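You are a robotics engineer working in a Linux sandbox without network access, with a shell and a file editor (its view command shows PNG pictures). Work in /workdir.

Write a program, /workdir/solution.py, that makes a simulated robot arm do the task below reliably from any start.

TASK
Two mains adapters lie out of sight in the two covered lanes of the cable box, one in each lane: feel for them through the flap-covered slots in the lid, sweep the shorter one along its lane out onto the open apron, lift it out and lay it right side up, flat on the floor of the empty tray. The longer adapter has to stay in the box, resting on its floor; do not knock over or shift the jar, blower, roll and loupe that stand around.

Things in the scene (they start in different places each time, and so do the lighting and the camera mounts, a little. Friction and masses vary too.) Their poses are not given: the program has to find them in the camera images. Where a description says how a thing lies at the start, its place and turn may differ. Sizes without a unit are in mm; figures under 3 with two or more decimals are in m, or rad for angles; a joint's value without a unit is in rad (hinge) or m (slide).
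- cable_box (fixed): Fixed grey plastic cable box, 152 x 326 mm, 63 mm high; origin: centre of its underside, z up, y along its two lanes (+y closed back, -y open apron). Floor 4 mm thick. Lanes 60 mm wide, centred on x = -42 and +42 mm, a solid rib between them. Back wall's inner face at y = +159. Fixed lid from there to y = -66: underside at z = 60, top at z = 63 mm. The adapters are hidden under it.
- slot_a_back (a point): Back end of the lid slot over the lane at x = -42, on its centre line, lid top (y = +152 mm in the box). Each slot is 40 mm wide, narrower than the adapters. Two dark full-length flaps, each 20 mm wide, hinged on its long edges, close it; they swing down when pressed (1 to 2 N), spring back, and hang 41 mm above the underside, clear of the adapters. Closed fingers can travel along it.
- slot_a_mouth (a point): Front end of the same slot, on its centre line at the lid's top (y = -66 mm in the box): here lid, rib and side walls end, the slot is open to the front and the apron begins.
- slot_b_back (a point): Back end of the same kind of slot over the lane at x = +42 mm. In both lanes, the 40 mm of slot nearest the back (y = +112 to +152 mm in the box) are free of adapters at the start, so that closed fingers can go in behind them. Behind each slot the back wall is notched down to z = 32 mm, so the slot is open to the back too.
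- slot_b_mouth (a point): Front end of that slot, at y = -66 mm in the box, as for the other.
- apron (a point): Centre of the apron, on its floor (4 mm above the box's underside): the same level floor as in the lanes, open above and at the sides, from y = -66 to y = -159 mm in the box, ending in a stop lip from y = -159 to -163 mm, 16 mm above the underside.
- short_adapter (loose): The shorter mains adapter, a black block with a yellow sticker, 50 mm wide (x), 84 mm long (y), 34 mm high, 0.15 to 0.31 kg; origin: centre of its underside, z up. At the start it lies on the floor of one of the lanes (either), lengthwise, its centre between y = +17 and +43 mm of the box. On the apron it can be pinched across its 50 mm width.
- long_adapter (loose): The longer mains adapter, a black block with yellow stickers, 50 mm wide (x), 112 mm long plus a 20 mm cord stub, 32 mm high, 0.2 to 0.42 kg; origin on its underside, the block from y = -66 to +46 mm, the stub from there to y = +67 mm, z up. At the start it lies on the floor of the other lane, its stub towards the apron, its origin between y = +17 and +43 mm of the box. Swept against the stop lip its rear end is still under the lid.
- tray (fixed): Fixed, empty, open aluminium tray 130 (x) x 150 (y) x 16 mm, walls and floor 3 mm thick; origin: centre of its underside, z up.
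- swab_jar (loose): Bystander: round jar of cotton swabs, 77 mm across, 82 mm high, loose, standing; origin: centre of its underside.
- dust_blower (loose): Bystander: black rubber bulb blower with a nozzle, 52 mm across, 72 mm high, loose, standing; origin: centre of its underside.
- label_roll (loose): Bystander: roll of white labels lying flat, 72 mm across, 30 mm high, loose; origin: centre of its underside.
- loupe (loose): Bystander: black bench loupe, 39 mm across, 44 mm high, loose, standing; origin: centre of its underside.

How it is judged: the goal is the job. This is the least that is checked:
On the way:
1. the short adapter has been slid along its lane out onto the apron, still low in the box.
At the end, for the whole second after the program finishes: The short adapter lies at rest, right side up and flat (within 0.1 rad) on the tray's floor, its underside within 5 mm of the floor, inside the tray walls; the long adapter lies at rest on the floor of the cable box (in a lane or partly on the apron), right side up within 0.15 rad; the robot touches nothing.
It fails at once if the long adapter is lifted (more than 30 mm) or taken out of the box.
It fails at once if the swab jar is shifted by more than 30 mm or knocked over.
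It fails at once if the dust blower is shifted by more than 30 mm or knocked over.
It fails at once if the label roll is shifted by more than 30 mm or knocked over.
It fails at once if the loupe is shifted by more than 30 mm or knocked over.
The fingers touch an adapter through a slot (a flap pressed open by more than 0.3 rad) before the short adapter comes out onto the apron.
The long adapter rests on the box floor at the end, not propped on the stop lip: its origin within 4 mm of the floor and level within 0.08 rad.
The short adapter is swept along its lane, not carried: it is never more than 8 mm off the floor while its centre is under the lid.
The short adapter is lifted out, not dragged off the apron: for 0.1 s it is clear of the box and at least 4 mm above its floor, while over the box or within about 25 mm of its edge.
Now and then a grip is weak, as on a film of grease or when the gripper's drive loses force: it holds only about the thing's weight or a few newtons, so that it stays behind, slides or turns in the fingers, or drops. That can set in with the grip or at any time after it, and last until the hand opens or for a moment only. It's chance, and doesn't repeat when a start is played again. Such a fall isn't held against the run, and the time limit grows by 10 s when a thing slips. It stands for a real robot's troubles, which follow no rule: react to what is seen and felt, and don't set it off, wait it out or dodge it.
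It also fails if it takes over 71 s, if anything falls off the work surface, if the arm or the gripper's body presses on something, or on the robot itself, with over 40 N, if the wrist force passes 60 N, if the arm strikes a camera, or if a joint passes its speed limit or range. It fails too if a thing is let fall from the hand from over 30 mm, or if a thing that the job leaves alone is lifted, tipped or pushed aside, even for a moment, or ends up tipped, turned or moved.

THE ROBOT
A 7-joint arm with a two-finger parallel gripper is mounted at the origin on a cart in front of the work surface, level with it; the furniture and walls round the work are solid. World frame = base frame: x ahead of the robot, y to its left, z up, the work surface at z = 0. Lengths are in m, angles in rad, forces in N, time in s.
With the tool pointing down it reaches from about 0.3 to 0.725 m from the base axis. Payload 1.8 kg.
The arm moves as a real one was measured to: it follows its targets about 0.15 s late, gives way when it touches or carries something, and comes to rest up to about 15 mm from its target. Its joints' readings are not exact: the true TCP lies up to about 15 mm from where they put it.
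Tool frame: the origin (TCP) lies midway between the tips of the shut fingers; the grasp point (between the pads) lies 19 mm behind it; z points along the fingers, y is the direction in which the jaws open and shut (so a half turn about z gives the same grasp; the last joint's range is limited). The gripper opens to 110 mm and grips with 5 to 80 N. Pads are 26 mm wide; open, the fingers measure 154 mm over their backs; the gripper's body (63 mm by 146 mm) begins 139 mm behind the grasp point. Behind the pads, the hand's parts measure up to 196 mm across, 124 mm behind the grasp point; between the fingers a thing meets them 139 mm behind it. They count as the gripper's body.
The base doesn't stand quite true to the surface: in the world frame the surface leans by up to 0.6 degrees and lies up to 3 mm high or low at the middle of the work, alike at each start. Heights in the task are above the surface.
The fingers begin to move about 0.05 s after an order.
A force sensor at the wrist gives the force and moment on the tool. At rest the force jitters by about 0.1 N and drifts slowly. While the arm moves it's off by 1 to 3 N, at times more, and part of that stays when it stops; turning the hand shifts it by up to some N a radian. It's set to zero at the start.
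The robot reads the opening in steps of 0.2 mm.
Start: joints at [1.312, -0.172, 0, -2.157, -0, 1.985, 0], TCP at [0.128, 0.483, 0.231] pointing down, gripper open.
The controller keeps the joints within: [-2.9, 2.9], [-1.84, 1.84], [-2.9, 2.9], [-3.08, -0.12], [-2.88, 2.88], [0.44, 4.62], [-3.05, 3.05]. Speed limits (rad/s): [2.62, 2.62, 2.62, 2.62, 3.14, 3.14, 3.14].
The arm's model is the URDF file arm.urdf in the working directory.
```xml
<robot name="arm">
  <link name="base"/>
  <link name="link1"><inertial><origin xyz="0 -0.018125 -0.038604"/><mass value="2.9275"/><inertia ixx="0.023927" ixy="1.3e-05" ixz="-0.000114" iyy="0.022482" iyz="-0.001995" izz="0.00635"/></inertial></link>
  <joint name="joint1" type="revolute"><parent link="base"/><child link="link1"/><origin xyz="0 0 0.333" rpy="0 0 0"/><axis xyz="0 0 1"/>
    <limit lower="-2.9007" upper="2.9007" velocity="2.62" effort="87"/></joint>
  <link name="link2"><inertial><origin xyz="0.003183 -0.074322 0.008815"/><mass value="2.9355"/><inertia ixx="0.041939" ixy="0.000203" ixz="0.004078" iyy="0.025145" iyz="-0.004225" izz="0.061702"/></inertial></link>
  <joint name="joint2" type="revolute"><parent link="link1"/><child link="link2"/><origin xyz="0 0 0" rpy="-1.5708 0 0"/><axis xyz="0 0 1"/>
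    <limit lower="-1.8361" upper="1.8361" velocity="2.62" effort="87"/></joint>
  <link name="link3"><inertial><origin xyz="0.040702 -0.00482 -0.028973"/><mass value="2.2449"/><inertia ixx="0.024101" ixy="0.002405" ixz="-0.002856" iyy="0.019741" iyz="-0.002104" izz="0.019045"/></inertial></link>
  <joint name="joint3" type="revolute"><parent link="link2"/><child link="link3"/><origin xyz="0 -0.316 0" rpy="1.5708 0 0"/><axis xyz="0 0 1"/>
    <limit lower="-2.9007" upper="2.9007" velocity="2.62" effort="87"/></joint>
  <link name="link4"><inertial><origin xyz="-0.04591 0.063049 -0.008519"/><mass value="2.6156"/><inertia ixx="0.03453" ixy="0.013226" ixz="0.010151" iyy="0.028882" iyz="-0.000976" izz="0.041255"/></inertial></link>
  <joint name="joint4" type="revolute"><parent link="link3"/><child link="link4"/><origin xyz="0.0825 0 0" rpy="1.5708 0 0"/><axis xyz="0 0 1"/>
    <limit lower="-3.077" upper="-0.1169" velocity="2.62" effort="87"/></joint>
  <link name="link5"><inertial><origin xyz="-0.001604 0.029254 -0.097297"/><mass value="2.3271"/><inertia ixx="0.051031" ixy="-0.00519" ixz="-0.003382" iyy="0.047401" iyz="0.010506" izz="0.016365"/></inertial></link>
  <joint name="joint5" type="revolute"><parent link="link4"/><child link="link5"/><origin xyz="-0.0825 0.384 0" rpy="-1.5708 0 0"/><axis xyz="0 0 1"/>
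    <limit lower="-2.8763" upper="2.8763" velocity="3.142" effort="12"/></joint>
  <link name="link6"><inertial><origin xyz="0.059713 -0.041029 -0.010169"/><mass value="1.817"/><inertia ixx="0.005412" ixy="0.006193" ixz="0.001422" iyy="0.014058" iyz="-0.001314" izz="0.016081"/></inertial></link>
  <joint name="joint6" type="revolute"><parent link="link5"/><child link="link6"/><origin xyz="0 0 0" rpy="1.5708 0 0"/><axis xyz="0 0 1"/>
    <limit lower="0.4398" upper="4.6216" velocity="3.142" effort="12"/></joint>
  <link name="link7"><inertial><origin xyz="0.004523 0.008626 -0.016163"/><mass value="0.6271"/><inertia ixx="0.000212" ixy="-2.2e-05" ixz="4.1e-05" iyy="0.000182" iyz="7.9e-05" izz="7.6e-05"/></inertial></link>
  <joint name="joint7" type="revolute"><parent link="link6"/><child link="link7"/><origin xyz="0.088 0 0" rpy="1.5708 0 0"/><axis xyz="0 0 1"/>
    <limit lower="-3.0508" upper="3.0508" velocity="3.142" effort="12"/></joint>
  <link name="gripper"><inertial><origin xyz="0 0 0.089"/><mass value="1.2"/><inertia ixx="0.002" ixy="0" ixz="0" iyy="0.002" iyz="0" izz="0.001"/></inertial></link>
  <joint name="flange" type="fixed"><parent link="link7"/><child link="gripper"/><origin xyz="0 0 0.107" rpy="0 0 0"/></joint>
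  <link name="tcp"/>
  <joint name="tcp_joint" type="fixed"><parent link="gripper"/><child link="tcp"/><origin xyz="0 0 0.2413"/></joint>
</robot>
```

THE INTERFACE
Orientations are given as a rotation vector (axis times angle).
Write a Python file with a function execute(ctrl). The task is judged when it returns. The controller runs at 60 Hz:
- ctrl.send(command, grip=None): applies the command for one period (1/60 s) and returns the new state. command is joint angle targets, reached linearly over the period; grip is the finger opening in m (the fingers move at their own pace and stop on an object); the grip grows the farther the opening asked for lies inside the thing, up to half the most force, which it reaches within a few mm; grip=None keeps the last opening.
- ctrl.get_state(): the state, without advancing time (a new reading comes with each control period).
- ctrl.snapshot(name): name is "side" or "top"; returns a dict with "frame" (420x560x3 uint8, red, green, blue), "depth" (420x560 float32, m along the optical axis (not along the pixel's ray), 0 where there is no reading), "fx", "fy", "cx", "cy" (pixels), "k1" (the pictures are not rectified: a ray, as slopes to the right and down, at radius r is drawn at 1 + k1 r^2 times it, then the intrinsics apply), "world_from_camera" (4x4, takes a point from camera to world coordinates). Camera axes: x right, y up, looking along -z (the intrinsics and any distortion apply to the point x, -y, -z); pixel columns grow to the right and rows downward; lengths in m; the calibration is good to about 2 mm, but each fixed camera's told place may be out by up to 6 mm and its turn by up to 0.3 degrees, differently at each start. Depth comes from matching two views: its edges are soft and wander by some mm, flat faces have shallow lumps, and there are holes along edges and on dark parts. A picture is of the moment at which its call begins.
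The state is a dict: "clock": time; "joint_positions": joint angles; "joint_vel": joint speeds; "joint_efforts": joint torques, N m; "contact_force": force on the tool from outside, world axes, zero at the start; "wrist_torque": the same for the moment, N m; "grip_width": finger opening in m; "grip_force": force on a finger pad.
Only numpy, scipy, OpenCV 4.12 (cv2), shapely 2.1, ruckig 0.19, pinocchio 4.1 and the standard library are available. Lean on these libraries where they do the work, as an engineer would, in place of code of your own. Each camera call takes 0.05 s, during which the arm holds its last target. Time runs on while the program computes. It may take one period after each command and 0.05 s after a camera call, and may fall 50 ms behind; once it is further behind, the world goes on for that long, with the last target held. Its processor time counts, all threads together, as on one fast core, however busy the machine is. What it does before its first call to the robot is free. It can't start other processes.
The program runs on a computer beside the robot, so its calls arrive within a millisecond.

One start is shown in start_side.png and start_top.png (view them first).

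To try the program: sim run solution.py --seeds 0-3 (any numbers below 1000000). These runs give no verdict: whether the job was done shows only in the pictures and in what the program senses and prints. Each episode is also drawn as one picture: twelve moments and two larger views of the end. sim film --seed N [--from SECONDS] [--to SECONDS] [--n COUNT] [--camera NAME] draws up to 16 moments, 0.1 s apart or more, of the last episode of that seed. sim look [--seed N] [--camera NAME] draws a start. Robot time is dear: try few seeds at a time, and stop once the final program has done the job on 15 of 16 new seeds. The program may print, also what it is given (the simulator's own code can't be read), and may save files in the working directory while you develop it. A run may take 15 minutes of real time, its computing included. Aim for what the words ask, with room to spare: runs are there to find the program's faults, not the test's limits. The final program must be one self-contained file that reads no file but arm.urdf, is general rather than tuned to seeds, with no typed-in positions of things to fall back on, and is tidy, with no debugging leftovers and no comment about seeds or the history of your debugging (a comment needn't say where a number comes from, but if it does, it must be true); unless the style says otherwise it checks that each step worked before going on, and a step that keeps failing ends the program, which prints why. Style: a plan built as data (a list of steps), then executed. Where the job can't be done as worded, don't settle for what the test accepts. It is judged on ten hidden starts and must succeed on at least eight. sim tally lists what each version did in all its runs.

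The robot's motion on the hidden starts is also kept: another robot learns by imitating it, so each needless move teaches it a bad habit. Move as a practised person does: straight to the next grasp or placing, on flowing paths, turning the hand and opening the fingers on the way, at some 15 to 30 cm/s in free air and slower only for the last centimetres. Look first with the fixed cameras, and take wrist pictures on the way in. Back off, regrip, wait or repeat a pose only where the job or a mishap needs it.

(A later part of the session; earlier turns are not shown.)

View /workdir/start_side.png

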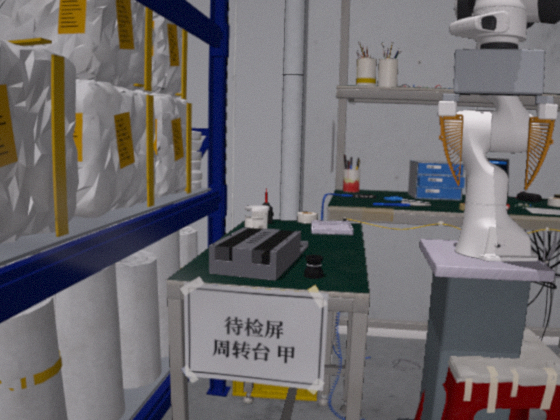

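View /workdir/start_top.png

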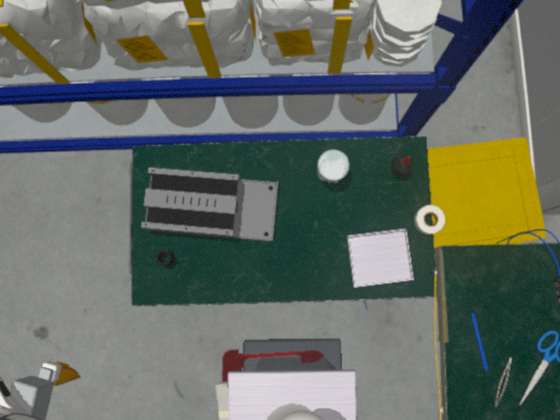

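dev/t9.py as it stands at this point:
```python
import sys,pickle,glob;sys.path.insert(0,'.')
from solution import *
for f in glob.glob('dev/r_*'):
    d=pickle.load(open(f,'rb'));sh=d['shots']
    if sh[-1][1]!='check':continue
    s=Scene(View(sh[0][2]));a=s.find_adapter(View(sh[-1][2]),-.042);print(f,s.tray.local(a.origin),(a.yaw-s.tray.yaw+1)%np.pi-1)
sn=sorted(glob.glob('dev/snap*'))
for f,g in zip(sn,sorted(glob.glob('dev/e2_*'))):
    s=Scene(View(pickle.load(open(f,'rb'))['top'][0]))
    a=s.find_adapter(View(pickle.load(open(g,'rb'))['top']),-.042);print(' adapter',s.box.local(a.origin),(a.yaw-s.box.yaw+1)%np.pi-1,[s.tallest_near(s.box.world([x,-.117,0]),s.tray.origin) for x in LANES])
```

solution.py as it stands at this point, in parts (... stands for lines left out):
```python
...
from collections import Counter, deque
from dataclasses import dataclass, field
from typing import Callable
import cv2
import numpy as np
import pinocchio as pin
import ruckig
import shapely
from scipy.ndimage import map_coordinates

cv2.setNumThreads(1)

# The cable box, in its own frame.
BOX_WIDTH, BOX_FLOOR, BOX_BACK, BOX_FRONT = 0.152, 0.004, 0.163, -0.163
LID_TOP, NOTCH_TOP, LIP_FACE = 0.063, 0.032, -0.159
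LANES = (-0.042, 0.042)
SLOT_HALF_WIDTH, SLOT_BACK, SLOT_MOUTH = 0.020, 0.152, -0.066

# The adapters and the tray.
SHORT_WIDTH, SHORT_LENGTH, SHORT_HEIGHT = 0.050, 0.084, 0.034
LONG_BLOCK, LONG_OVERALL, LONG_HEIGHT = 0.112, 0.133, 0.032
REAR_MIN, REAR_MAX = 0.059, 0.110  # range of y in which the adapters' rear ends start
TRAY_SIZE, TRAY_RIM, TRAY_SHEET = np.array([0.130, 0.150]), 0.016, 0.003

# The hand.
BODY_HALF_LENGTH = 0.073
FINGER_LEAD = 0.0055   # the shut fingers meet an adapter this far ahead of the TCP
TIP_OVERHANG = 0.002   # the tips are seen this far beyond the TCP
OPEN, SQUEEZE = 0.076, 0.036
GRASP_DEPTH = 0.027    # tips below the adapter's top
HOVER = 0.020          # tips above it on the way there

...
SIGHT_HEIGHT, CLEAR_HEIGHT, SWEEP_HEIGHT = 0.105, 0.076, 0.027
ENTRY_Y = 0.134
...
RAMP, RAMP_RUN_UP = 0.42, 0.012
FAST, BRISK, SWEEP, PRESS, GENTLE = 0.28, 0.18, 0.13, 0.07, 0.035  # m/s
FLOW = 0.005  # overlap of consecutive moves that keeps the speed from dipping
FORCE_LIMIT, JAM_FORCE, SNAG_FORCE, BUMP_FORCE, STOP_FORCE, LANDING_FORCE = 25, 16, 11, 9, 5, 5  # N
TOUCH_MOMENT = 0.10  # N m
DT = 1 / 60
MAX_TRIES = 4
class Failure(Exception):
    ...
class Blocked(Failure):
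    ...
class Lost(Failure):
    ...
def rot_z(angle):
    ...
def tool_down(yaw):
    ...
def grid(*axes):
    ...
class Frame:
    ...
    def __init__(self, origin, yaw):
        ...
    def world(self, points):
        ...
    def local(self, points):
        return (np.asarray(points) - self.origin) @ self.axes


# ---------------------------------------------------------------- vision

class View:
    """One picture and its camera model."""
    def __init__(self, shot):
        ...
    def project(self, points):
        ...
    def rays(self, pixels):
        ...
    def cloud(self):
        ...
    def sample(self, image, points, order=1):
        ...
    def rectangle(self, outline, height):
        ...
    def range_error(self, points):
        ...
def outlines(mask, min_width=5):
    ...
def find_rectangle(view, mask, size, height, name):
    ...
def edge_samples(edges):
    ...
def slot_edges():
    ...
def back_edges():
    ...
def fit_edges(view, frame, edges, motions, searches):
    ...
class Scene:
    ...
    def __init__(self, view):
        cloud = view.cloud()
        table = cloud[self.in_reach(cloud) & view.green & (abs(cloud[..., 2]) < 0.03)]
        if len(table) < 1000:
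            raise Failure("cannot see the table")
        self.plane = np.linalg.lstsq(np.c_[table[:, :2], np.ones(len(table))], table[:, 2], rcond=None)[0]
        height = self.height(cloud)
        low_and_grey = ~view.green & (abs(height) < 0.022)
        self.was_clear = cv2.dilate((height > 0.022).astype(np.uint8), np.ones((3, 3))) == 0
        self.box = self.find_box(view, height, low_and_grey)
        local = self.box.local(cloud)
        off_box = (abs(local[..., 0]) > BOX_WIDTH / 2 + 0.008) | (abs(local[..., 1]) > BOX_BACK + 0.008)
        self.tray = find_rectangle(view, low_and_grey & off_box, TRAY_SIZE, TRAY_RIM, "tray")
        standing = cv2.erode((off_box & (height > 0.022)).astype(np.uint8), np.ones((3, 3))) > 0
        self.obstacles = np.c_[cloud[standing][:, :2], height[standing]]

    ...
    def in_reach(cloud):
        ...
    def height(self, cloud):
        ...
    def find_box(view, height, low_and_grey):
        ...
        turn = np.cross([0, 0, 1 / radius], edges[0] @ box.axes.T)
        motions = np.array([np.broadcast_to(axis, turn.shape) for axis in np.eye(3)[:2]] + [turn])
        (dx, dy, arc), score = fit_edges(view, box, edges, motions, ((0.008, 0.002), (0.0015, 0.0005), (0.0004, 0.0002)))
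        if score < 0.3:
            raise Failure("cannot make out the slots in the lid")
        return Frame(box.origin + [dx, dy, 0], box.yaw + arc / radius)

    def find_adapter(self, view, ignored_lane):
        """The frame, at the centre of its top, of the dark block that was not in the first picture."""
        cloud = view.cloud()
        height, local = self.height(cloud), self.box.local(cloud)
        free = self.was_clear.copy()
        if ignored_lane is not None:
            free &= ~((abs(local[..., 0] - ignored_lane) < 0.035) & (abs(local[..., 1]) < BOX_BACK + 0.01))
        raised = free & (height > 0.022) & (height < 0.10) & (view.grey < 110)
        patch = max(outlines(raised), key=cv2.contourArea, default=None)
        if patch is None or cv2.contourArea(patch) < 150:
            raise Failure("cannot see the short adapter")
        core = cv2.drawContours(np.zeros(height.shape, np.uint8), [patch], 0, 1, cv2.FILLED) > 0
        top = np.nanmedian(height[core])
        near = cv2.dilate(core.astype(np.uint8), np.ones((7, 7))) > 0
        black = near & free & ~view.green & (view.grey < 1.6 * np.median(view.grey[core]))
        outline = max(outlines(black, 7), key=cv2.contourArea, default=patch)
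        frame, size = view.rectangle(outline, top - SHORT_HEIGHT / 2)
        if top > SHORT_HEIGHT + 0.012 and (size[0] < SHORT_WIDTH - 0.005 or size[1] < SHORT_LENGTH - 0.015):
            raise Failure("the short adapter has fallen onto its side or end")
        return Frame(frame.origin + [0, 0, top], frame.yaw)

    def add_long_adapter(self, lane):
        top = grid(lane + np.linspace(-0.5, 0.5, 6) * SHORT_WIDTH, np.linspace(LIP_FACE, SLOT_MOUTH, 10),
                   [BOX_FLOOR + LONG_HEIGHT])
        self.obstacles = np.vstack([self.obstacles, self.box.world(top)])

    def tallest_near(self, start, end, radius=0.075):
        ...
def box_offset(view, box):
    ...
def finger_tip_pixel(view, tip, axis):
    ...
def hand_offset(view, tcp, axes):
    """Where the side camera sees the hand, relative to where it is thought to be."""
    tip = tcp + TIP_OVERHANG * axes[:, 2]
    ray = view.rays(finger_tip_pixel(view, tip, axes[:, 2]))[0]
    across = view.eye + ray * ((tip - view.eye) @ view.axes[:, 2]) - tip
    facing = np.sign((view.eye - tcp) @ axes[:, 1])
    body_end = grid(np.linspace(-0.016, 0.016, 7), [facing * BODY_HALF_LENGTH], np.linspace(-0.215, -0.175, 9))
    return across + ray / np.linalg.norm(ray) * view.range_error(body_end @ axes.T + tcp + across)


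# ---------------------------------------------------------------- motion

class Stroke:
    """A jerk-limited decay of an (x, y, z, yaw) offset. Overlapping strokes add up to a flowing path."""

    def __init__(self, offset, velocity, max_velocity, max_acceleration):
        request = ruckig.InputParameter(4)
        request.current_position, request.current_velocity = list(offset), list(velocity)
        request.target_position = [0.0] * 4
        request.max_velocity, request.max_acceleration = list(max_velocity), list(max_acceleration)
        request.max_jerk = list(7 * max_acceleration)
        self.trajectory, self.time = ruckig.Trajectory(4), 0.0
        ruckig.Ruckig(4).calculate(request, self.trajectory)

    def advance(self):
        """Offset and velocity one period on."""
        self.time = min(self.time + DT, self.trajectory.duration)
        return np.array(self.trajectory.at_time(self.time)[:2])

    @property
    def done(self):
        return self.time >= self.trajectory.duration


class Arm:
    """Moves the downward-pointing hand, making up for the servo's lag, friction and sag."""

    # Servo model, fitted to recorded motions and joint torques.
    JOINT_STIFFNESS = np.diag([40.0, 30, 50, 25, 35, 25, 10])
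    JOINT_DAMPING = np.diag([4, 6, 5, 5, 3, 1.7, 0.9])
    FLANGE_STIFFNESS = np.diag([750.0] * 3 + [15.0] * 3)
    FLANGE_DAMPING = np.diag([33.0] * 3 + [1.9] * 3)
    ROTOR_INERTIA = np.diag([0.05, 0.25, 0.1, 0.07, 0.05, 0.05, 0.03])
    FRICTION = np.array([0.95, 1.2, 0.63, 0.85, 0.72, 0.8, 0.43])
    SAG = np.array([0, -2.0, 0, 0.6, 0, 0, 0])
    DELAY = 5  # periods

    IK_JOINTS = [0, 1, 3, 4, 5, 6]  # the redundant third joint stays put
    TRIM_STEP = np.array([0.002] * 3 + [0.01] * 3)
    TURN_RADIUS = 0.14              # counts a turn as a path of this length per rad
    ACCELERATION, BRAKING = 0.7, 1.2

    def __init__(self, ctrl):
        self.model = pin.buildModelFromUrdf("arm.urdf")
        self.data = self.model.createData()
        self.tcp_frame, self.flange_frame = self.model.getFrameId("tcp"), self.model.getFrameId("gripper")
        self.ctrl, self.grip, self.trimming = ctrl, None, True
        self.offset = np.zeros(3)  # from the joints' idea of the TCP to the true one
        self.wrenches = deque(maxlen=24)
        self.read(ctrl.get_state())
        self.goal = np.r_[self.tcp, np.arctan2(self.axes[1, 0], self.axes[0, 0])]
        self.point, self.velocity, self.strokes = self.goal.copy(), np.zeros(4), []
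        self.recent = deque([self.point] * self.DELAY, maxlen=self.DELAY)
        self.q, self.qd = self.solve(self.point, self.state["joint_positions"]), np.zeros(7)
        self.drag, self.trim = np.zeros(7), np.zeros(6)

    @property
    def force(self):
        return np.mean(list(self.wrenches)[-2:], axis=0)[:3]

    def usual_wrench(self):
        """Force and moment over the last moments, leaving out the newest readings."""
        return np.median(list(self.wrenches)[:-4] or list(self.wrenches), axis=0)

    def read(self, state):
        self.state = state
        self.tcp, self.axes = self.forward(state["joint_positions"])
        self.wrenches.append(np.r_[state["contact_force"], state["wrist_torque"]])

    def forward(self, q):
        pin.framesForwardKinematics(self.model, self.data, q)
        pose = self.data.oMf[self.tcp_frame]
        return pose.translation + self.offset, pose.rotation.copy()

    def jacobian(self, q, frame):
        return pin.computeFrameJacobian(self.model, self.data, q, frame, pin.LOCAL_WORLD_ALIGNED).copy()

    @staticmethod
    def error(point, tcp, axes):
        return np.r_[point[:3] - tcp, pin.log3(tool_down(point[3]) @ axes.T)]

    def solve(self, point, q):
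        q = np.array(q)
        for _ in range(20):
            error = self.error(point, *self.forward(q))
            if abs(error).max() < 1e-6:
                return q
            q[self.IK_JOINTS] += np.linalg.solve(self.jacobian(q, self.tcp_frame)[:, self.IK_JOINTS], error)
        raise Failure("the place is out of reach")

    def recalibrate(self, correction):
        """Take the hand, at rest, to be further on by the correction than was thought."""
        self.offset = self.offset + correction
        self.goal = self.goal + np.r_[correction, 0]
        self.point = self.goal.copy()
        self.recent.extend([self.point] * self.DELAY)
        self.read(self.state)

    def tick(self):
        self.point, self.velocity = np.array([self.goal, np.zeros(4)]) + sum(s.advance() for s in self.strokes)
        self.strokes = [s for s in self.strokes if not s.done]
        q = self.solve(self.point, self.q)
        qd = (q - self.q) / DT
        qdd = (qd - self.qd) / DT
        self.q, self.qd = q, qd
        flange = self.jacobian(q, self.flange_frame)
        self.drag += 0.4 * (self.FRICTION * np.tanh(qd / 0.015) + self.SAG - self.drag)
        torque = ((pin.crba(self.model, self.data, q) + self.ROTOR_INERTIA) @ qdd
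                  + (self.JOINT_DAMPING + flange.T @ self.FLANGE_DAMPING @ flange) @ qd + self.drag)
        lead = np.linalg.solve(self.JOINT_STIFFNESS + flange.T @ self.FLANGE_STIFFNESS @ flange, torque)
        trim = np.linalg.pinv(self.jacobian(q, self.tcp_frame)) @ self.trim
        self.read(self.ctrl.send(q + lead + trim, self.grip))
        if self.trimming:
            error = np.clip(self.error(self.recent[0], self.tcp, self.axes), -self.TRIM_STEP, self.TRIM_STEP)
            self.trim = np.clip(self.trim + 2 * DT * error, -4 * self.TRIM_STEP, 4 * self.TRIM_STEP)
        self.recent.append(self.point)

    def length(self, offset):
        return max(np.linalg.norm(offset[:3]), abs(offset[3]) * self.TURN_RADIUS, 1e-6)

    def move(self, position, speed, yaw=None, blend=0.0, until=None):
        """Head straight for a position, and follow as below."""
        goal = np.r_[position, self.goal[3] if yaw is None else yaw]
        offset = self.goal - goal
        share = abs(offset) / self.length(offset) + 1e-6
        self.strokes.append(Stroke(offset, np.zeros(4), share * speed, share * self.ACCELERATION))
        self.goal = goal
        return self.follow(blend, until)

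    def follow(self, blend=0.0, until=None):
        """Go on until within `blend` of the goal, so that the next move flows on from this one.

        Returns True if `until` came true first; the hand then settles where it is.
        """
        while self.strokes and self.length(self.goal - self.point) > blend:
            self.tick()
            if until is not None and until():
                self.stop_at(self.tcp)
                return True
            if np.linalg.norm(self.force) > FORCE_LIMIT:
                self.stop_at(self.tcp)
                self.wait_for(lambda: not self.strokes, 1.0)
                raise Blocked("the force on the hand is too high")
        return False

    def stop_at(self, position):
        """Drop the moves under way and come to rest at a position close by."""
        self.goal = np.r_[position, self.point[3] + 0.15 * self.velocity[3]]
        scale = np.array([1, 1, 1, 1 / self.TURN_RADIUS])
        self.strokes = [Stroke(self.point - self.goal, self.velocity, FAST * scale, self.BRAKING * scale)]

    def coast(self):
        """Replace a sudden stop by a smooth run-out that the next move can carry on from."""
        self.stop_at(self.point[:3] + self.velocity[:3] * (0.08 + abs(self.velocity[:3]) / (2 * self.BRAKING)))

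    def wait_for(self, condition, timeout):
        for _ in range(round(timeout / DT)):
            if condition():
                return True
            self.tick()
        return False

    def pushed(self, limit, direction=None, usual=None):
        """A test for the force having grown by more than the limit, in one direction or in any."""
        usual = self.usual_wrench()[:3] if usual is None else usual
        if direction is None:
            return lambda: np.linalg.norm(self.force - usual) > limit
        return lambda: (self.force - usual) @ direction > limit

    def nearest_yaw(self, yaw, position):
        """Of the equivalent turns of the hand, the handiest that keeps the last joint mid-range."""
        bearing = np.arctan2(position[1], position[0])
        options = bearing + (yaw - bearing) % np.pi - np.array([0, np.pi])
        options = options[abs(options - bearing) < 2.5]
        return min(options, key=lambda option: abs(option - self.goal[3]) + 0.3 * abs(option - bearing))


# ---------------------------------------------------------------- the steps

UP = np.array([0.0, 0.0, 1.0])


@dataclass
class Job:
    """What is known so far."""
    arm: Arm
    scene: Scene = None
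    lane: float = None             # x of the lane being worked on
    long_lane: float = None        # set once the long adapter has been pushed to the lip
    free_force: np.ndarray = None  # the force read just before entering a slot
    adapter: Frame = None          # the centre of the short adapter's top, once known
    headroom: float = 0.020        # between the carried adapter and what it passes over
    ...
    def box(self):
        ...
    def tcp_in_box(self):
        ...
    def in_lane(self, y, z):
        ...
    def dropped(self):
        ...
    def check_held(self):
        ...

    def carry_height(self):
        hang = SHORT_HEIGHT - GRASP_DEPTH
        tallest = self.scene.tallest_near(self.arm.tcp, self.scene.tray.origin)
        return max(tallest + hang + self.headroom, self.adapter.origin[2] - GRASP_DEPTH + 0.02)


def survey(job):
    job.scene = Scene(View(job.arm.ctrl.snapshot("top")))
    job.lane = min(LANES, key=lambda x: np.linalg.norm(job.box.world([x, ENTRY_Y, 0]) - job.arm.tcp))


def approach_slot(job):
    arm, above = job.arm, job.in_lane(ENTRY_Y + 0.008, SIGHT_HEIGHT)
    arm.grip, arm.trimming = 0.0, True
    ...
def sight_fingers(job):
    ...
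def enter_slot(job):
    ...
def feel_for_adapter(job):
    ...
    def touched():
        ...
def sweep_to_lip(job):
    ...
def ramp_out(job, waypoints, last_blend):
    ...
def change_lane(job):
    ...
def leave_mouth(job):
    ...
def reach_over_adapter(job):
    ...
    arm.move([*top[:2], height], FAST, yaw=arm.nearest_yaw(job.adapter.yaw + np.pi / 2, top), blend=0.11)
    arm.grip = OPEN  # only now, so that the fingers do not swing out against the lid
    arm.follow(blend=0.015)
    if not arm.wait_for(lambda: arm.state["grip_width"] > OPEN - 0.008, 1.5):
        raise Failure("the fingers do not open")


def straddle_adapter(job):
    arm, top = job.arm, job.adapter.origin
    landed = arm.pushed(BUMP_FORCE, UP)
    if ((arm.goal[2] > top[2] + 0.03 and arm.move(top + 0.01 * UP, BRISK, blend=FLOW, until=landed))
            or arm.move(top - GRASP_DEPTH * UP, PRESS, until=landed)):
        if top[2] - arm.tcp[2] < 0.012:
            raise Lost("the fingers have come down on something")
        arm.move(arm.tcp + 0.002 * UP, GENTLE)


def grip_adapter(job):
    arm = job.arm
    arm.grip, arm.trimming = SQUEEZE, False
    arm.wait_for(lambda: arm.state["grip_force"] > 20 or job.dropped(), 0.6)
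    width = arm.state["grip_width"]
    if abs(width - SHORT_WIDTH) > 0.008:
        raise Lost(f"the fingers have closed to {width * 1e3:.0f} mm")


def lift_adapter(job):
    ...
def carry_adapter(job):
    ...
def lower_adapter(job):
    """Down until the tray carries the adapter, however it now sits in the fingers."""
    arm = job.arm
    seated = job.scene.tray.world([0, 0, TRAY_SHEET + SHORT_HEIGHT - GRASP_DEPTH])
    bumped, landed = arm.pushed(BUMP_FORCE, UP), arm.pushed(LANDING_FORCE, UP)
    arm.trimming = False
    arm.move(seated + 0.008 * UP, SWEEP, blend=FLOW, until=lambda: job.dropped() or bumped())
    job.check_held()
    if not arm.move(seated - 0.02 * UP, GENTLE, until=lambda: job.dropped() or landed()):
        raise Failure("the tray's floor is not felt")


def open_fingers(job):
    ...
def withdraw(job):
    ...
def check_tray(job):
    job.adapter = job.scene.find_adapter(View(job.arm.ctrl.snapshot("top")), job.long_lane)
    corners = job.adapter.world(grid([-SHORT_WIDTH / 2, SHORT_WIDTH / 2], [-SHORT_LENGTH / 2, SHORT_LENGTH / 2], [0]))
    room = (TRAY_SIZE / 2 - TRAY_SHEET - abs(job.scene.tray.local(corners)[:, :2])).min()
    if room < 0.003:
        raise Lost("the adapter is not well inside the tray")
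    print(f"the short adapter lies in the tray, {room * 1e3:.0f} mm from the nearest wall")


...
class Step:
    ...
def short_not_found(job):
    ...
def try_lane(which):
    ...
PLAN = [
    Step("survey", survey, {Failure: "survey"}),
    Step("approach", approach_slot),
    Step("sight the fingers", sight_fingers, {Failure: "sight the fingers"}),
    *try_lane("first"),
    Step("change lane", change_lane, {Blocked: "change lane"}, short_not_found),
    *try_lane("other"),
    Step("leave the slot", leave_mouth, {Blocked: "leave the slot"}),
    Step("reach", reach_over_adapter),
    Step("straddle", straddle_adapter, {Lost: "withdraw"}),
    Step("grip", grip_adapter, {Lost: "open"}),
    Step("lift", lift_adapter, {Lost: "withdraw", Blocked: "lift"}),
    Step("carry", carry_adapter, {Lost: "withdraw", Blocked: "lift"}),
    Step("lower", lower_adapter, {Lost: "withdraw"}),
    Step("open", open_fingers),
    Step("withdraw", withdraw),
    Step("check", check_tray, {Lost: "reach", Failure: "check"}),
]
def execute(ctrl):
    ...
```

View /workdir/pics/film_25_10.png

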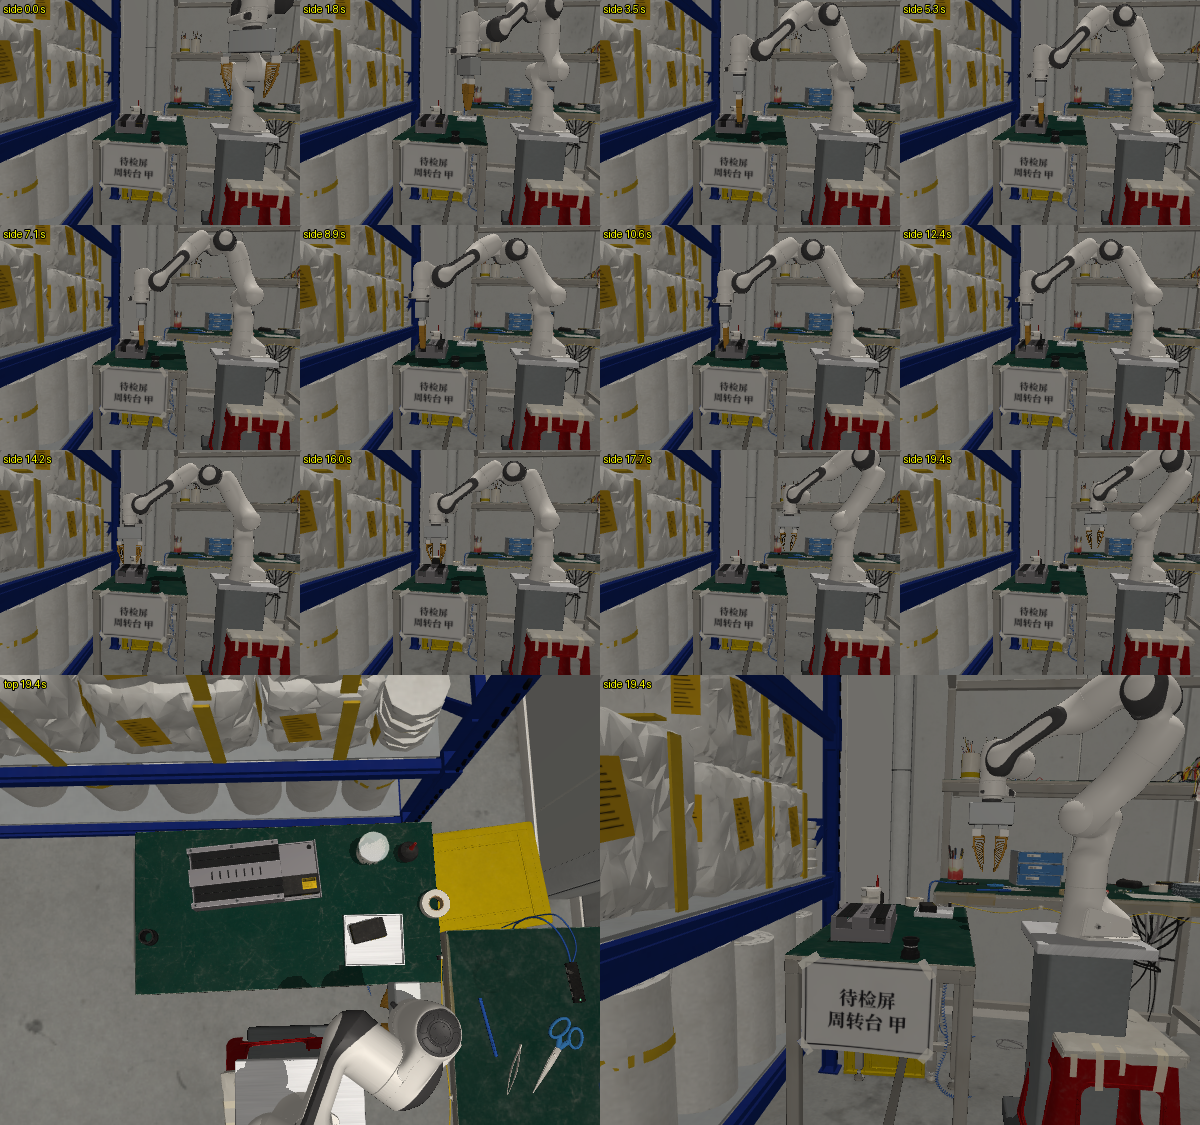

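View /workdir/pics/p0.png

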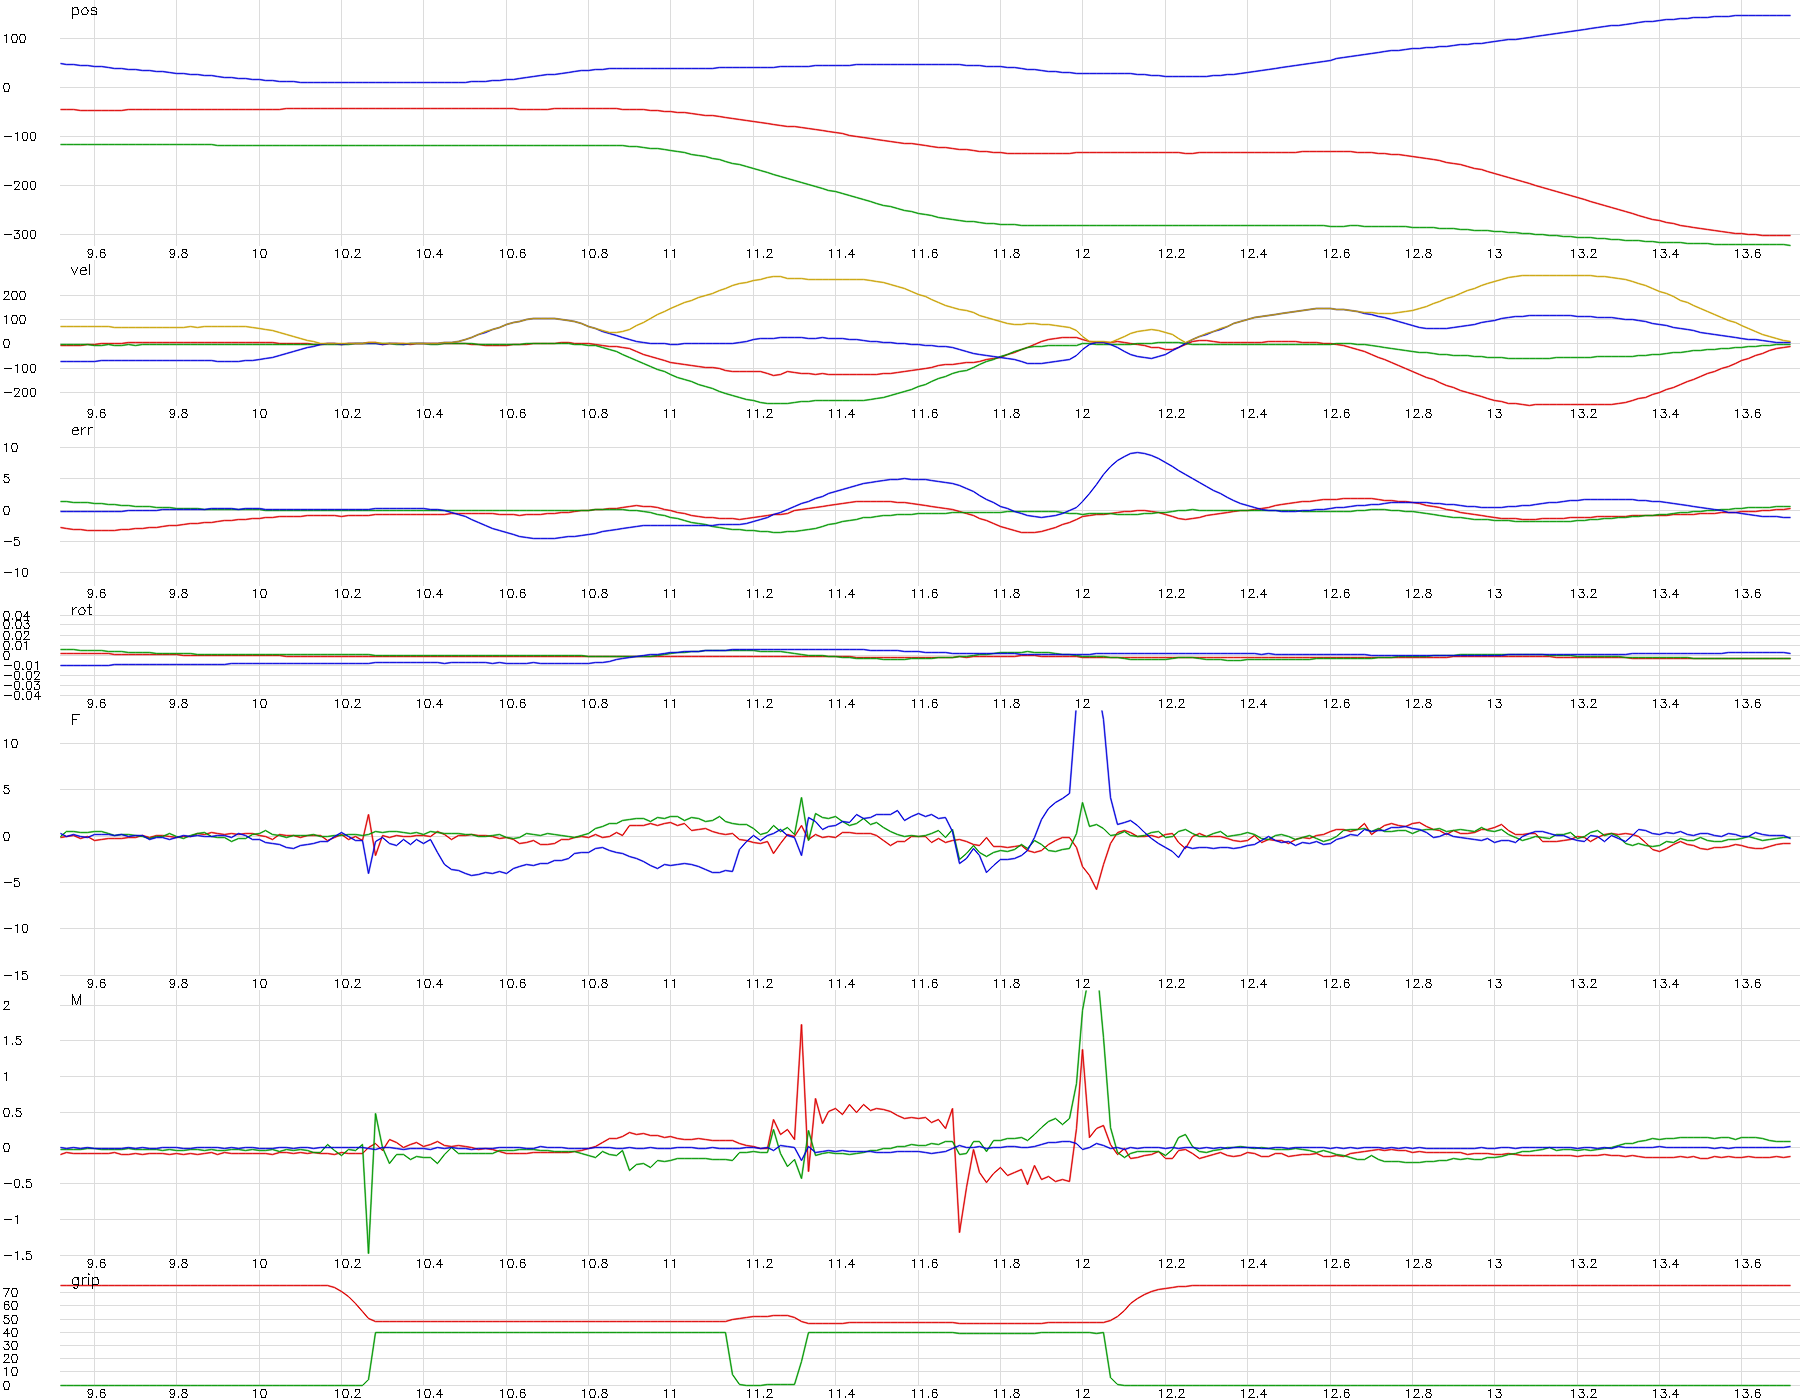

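```bash
cd /workdir; python3 - <<'E'
s=open('solution.py').read()
def rep(a,b):
    global s
    assert s.count(a)==1,a
    s=s.replace(a,b)
def between(a,b,new):
    global s
    i=s.index(a);j=s.index(b,i);s=s[:i]+new+s[j:]
rep('''        self.tray = find_rectangle(view, low_and_grey & off_box, TRAY''','''        bright = view.grey > 1.7 * np.median(view.grey[view.green & (abs(height) < 0.01)])
        self.tray = find_rectangle(view, low_and_grey & off_box & bright, TRAY''')
rep('''            free &= ~((abs(local[..., 0] - ignored_lane) < 0.035) & (abs(local[..., 1]) < BOX_BACK + 0.01))
''','''            in_lane = (abs(local[..., 0] - long_lane) < 0.035) & (abs(local[..., 1]) < BOX_BACK + 0.01)
            free &= ~in_lane | (height > BOX_FLOOR + LONG_HEIGHT + 0.010)
''')
s=s.replace("ignored_lane","long_lane")
rep('''    def add_long_adapter''','''    def rim_under_jaws(self, adapter):
        """Whether the fingers, closing on the adapter, would meet the tray's wall or the stop lip."""
        jaws = adapter.outline([OPEN + 0.016, FINGER_WIDTH + 0.010])
        lip = shapely.LineString(self.box.world(grid([-BOX_WIDTH / 2, BOX_WIDTH / 2], [LIP_FACE], [0]))[:, :2])
        return jaws.intersects(lip) or jaws.intersects(self.tray.outline(TRAY_SIZE).exterior)

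    def add_long_adapter''')
rep('''        return (np.asarray(points) - self.origin) @ self.axes
''','''        return (np.asarray(points) - self.origin) @ self.axes

    def outline(self, size):
        """The footprint of a rectangle of the given size centred on the origin."""
        corners = self.world(grid([-size[0] / 2, size[0] / 2], [-size[1] / 2, size[1] / 2], [0]))
        return shapely.MultiPoint(corners[:, :2]).convex_hull
''')
rep("BODY_HALF_LENGTH = 0.073","BODY_HALF_LENGTH, FINGER_WIDTH = 0.073, 0.026")
rep("BOX_WIDTH, BOX_FLOOR, BOX_BACK, BOX_FRONT = 0.152, 0.004, 0.163, -0.163","BOX_WIDTH, BOX_FLOOR, BOX_BACK = 0.152, 0.004, 0.163")
rep("    headroom: float","    hang: float = 0.0              # how far its underside is below the tips that grip it\n    headroom: float")
between('        hang = SHORT_HEIGHT - GRASP_DEPTH','\n\ndef survey','''        tallest = self.scene.tallest_near(self.arm.tcp, self.scene.tray.origin)
        return max(tallest, self.adapter.origin[2] - SHORT_HEIGHT) + self.headroom + self.hang
''')
between('def straddle_adapter','def grip_adapter','''def straddle_adapter(job):
    arm, top = job.arm, job.adapter.origin
    lowest = TRAY_RIM + 0.005 if job.scene.rim_under_jaws(job.adapter) else 0.008
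    landed = arm.pushed(BUMP_FORCE, UP)
    if ((arm.goal[2] > top[2] + 0.03 and arm.move(top + 0.01 * UP, BRISK, blend=FLOW, until=landed))
            or arm.move([*top[:2], max(top[2] - GRASP_DEPTH, lowest)], PRESS, until=landed)):
        if top[2] - arm.tcp[2] < 0.010:
            raise Lost("the fingers have come down on something")
        arm.move(arm.tcp + 0.002 * UP, GENTLE)
    job.hang = SHORT_HEIGHT - (top[2] - arm.goal[2])


''')
rep("TRAY_SHEET + SHORT_HEIGHT - GRASP_DEPTH","TRAY_SHEET + job.hang")
between('    corners = job.adapter.world','    print(f"the short','''    floor = job.scene.tray.outline(TRAY_SIZE - 2 * TRAY_SHEET)
    footprint = job.adapter.outline([SHORT_WIDTH, SHORT_LENGTH])
    room = floor.exterior.distance(footprint)
    if not floor.contains(footprint) or room < 0.005:
        raise Lost("the adapter is not well inside the tray")
''')
open('solution.py','w').write(s)
import cv2,numpy as np
a=[]
for f in open('dev/looks.txt'):
    im=cv2.imread(f.strip())[110:330,100:470].astype('f4');g=cv2.cvtColor(im,cv2.COLOR_BGR2GRAY);gr=im[...,1]>1.2*im[...,2]+4
    o=np.zeros(im.shape,'u1');o[gr]=(0,90,0);o[~gr]=(120,120,120);o[~gr&(g>1.7*np.median(g[gr]))]=255;a.append(o)
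cv2.imwrite('pics/all.png',np.vstack([np.hstack(a[i:i+5]) for i in range(0,35,5)]))
E
python3 dev/t9.py 2>&1 | tail -20
```

View /workdir/pics/all.png

```text
dev/r_0.529_0.212.pkl [-0.00236306  0.00937283  0.03668492] 0.00030807780385178063
dev/r_0.462_0.136.pkl [ 0.0203888  -0.02084841  0.03554638] -0.00394094578109927
dev/r_0.611_0.060.pkl [0.002627   0.01901277 0.03675598] 0.0023447136027330284
dev/r_0.562_0.113.pkl [ 0.00299499 -0.00707916  0.03436717] 0.047325570993198784
dev/r_0.528_0.122.pkl [-0.00049815 -0.00048854  0.03373056] -0.013075055687853165
dev/r_0.561_0.195.pkl [3.33510573e-05 4.43285428e-03 3.58523912e-02] -0.0008528606943409844
dev/r_0.603_0.140.pkl [-0.00027843 -0.00282861  0.03490121] 0.031473770394774725
dev/r_0.495_0.078.pkl [-0.00037769 -0.00497717  0.03714112] 0.008660200390774087
dev/r_0.614_0.101.pkl [-0.0239871  -0.0161677   0.03547613] 0.22228335361028329
dev/r_0.558_0.200.pkl [-0.00242674  0.0055963   0.03556109] 0.0023997578135135367
dev/r_0.526_0.165.pkl [ 0.00084178 -0.00329537  0.03351721] 0.05054320222223252
 adapter [ 0.04151857 -0.11719835  0.03526365] -0.015405555701971552 [np.float64(0.016), np.float64(0.016)]
 adapter [ 0.04433334 -0.11958993  0.03539628] 0.11561915834429692 [np.float64(0.016), np.float64(0.016)]
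```

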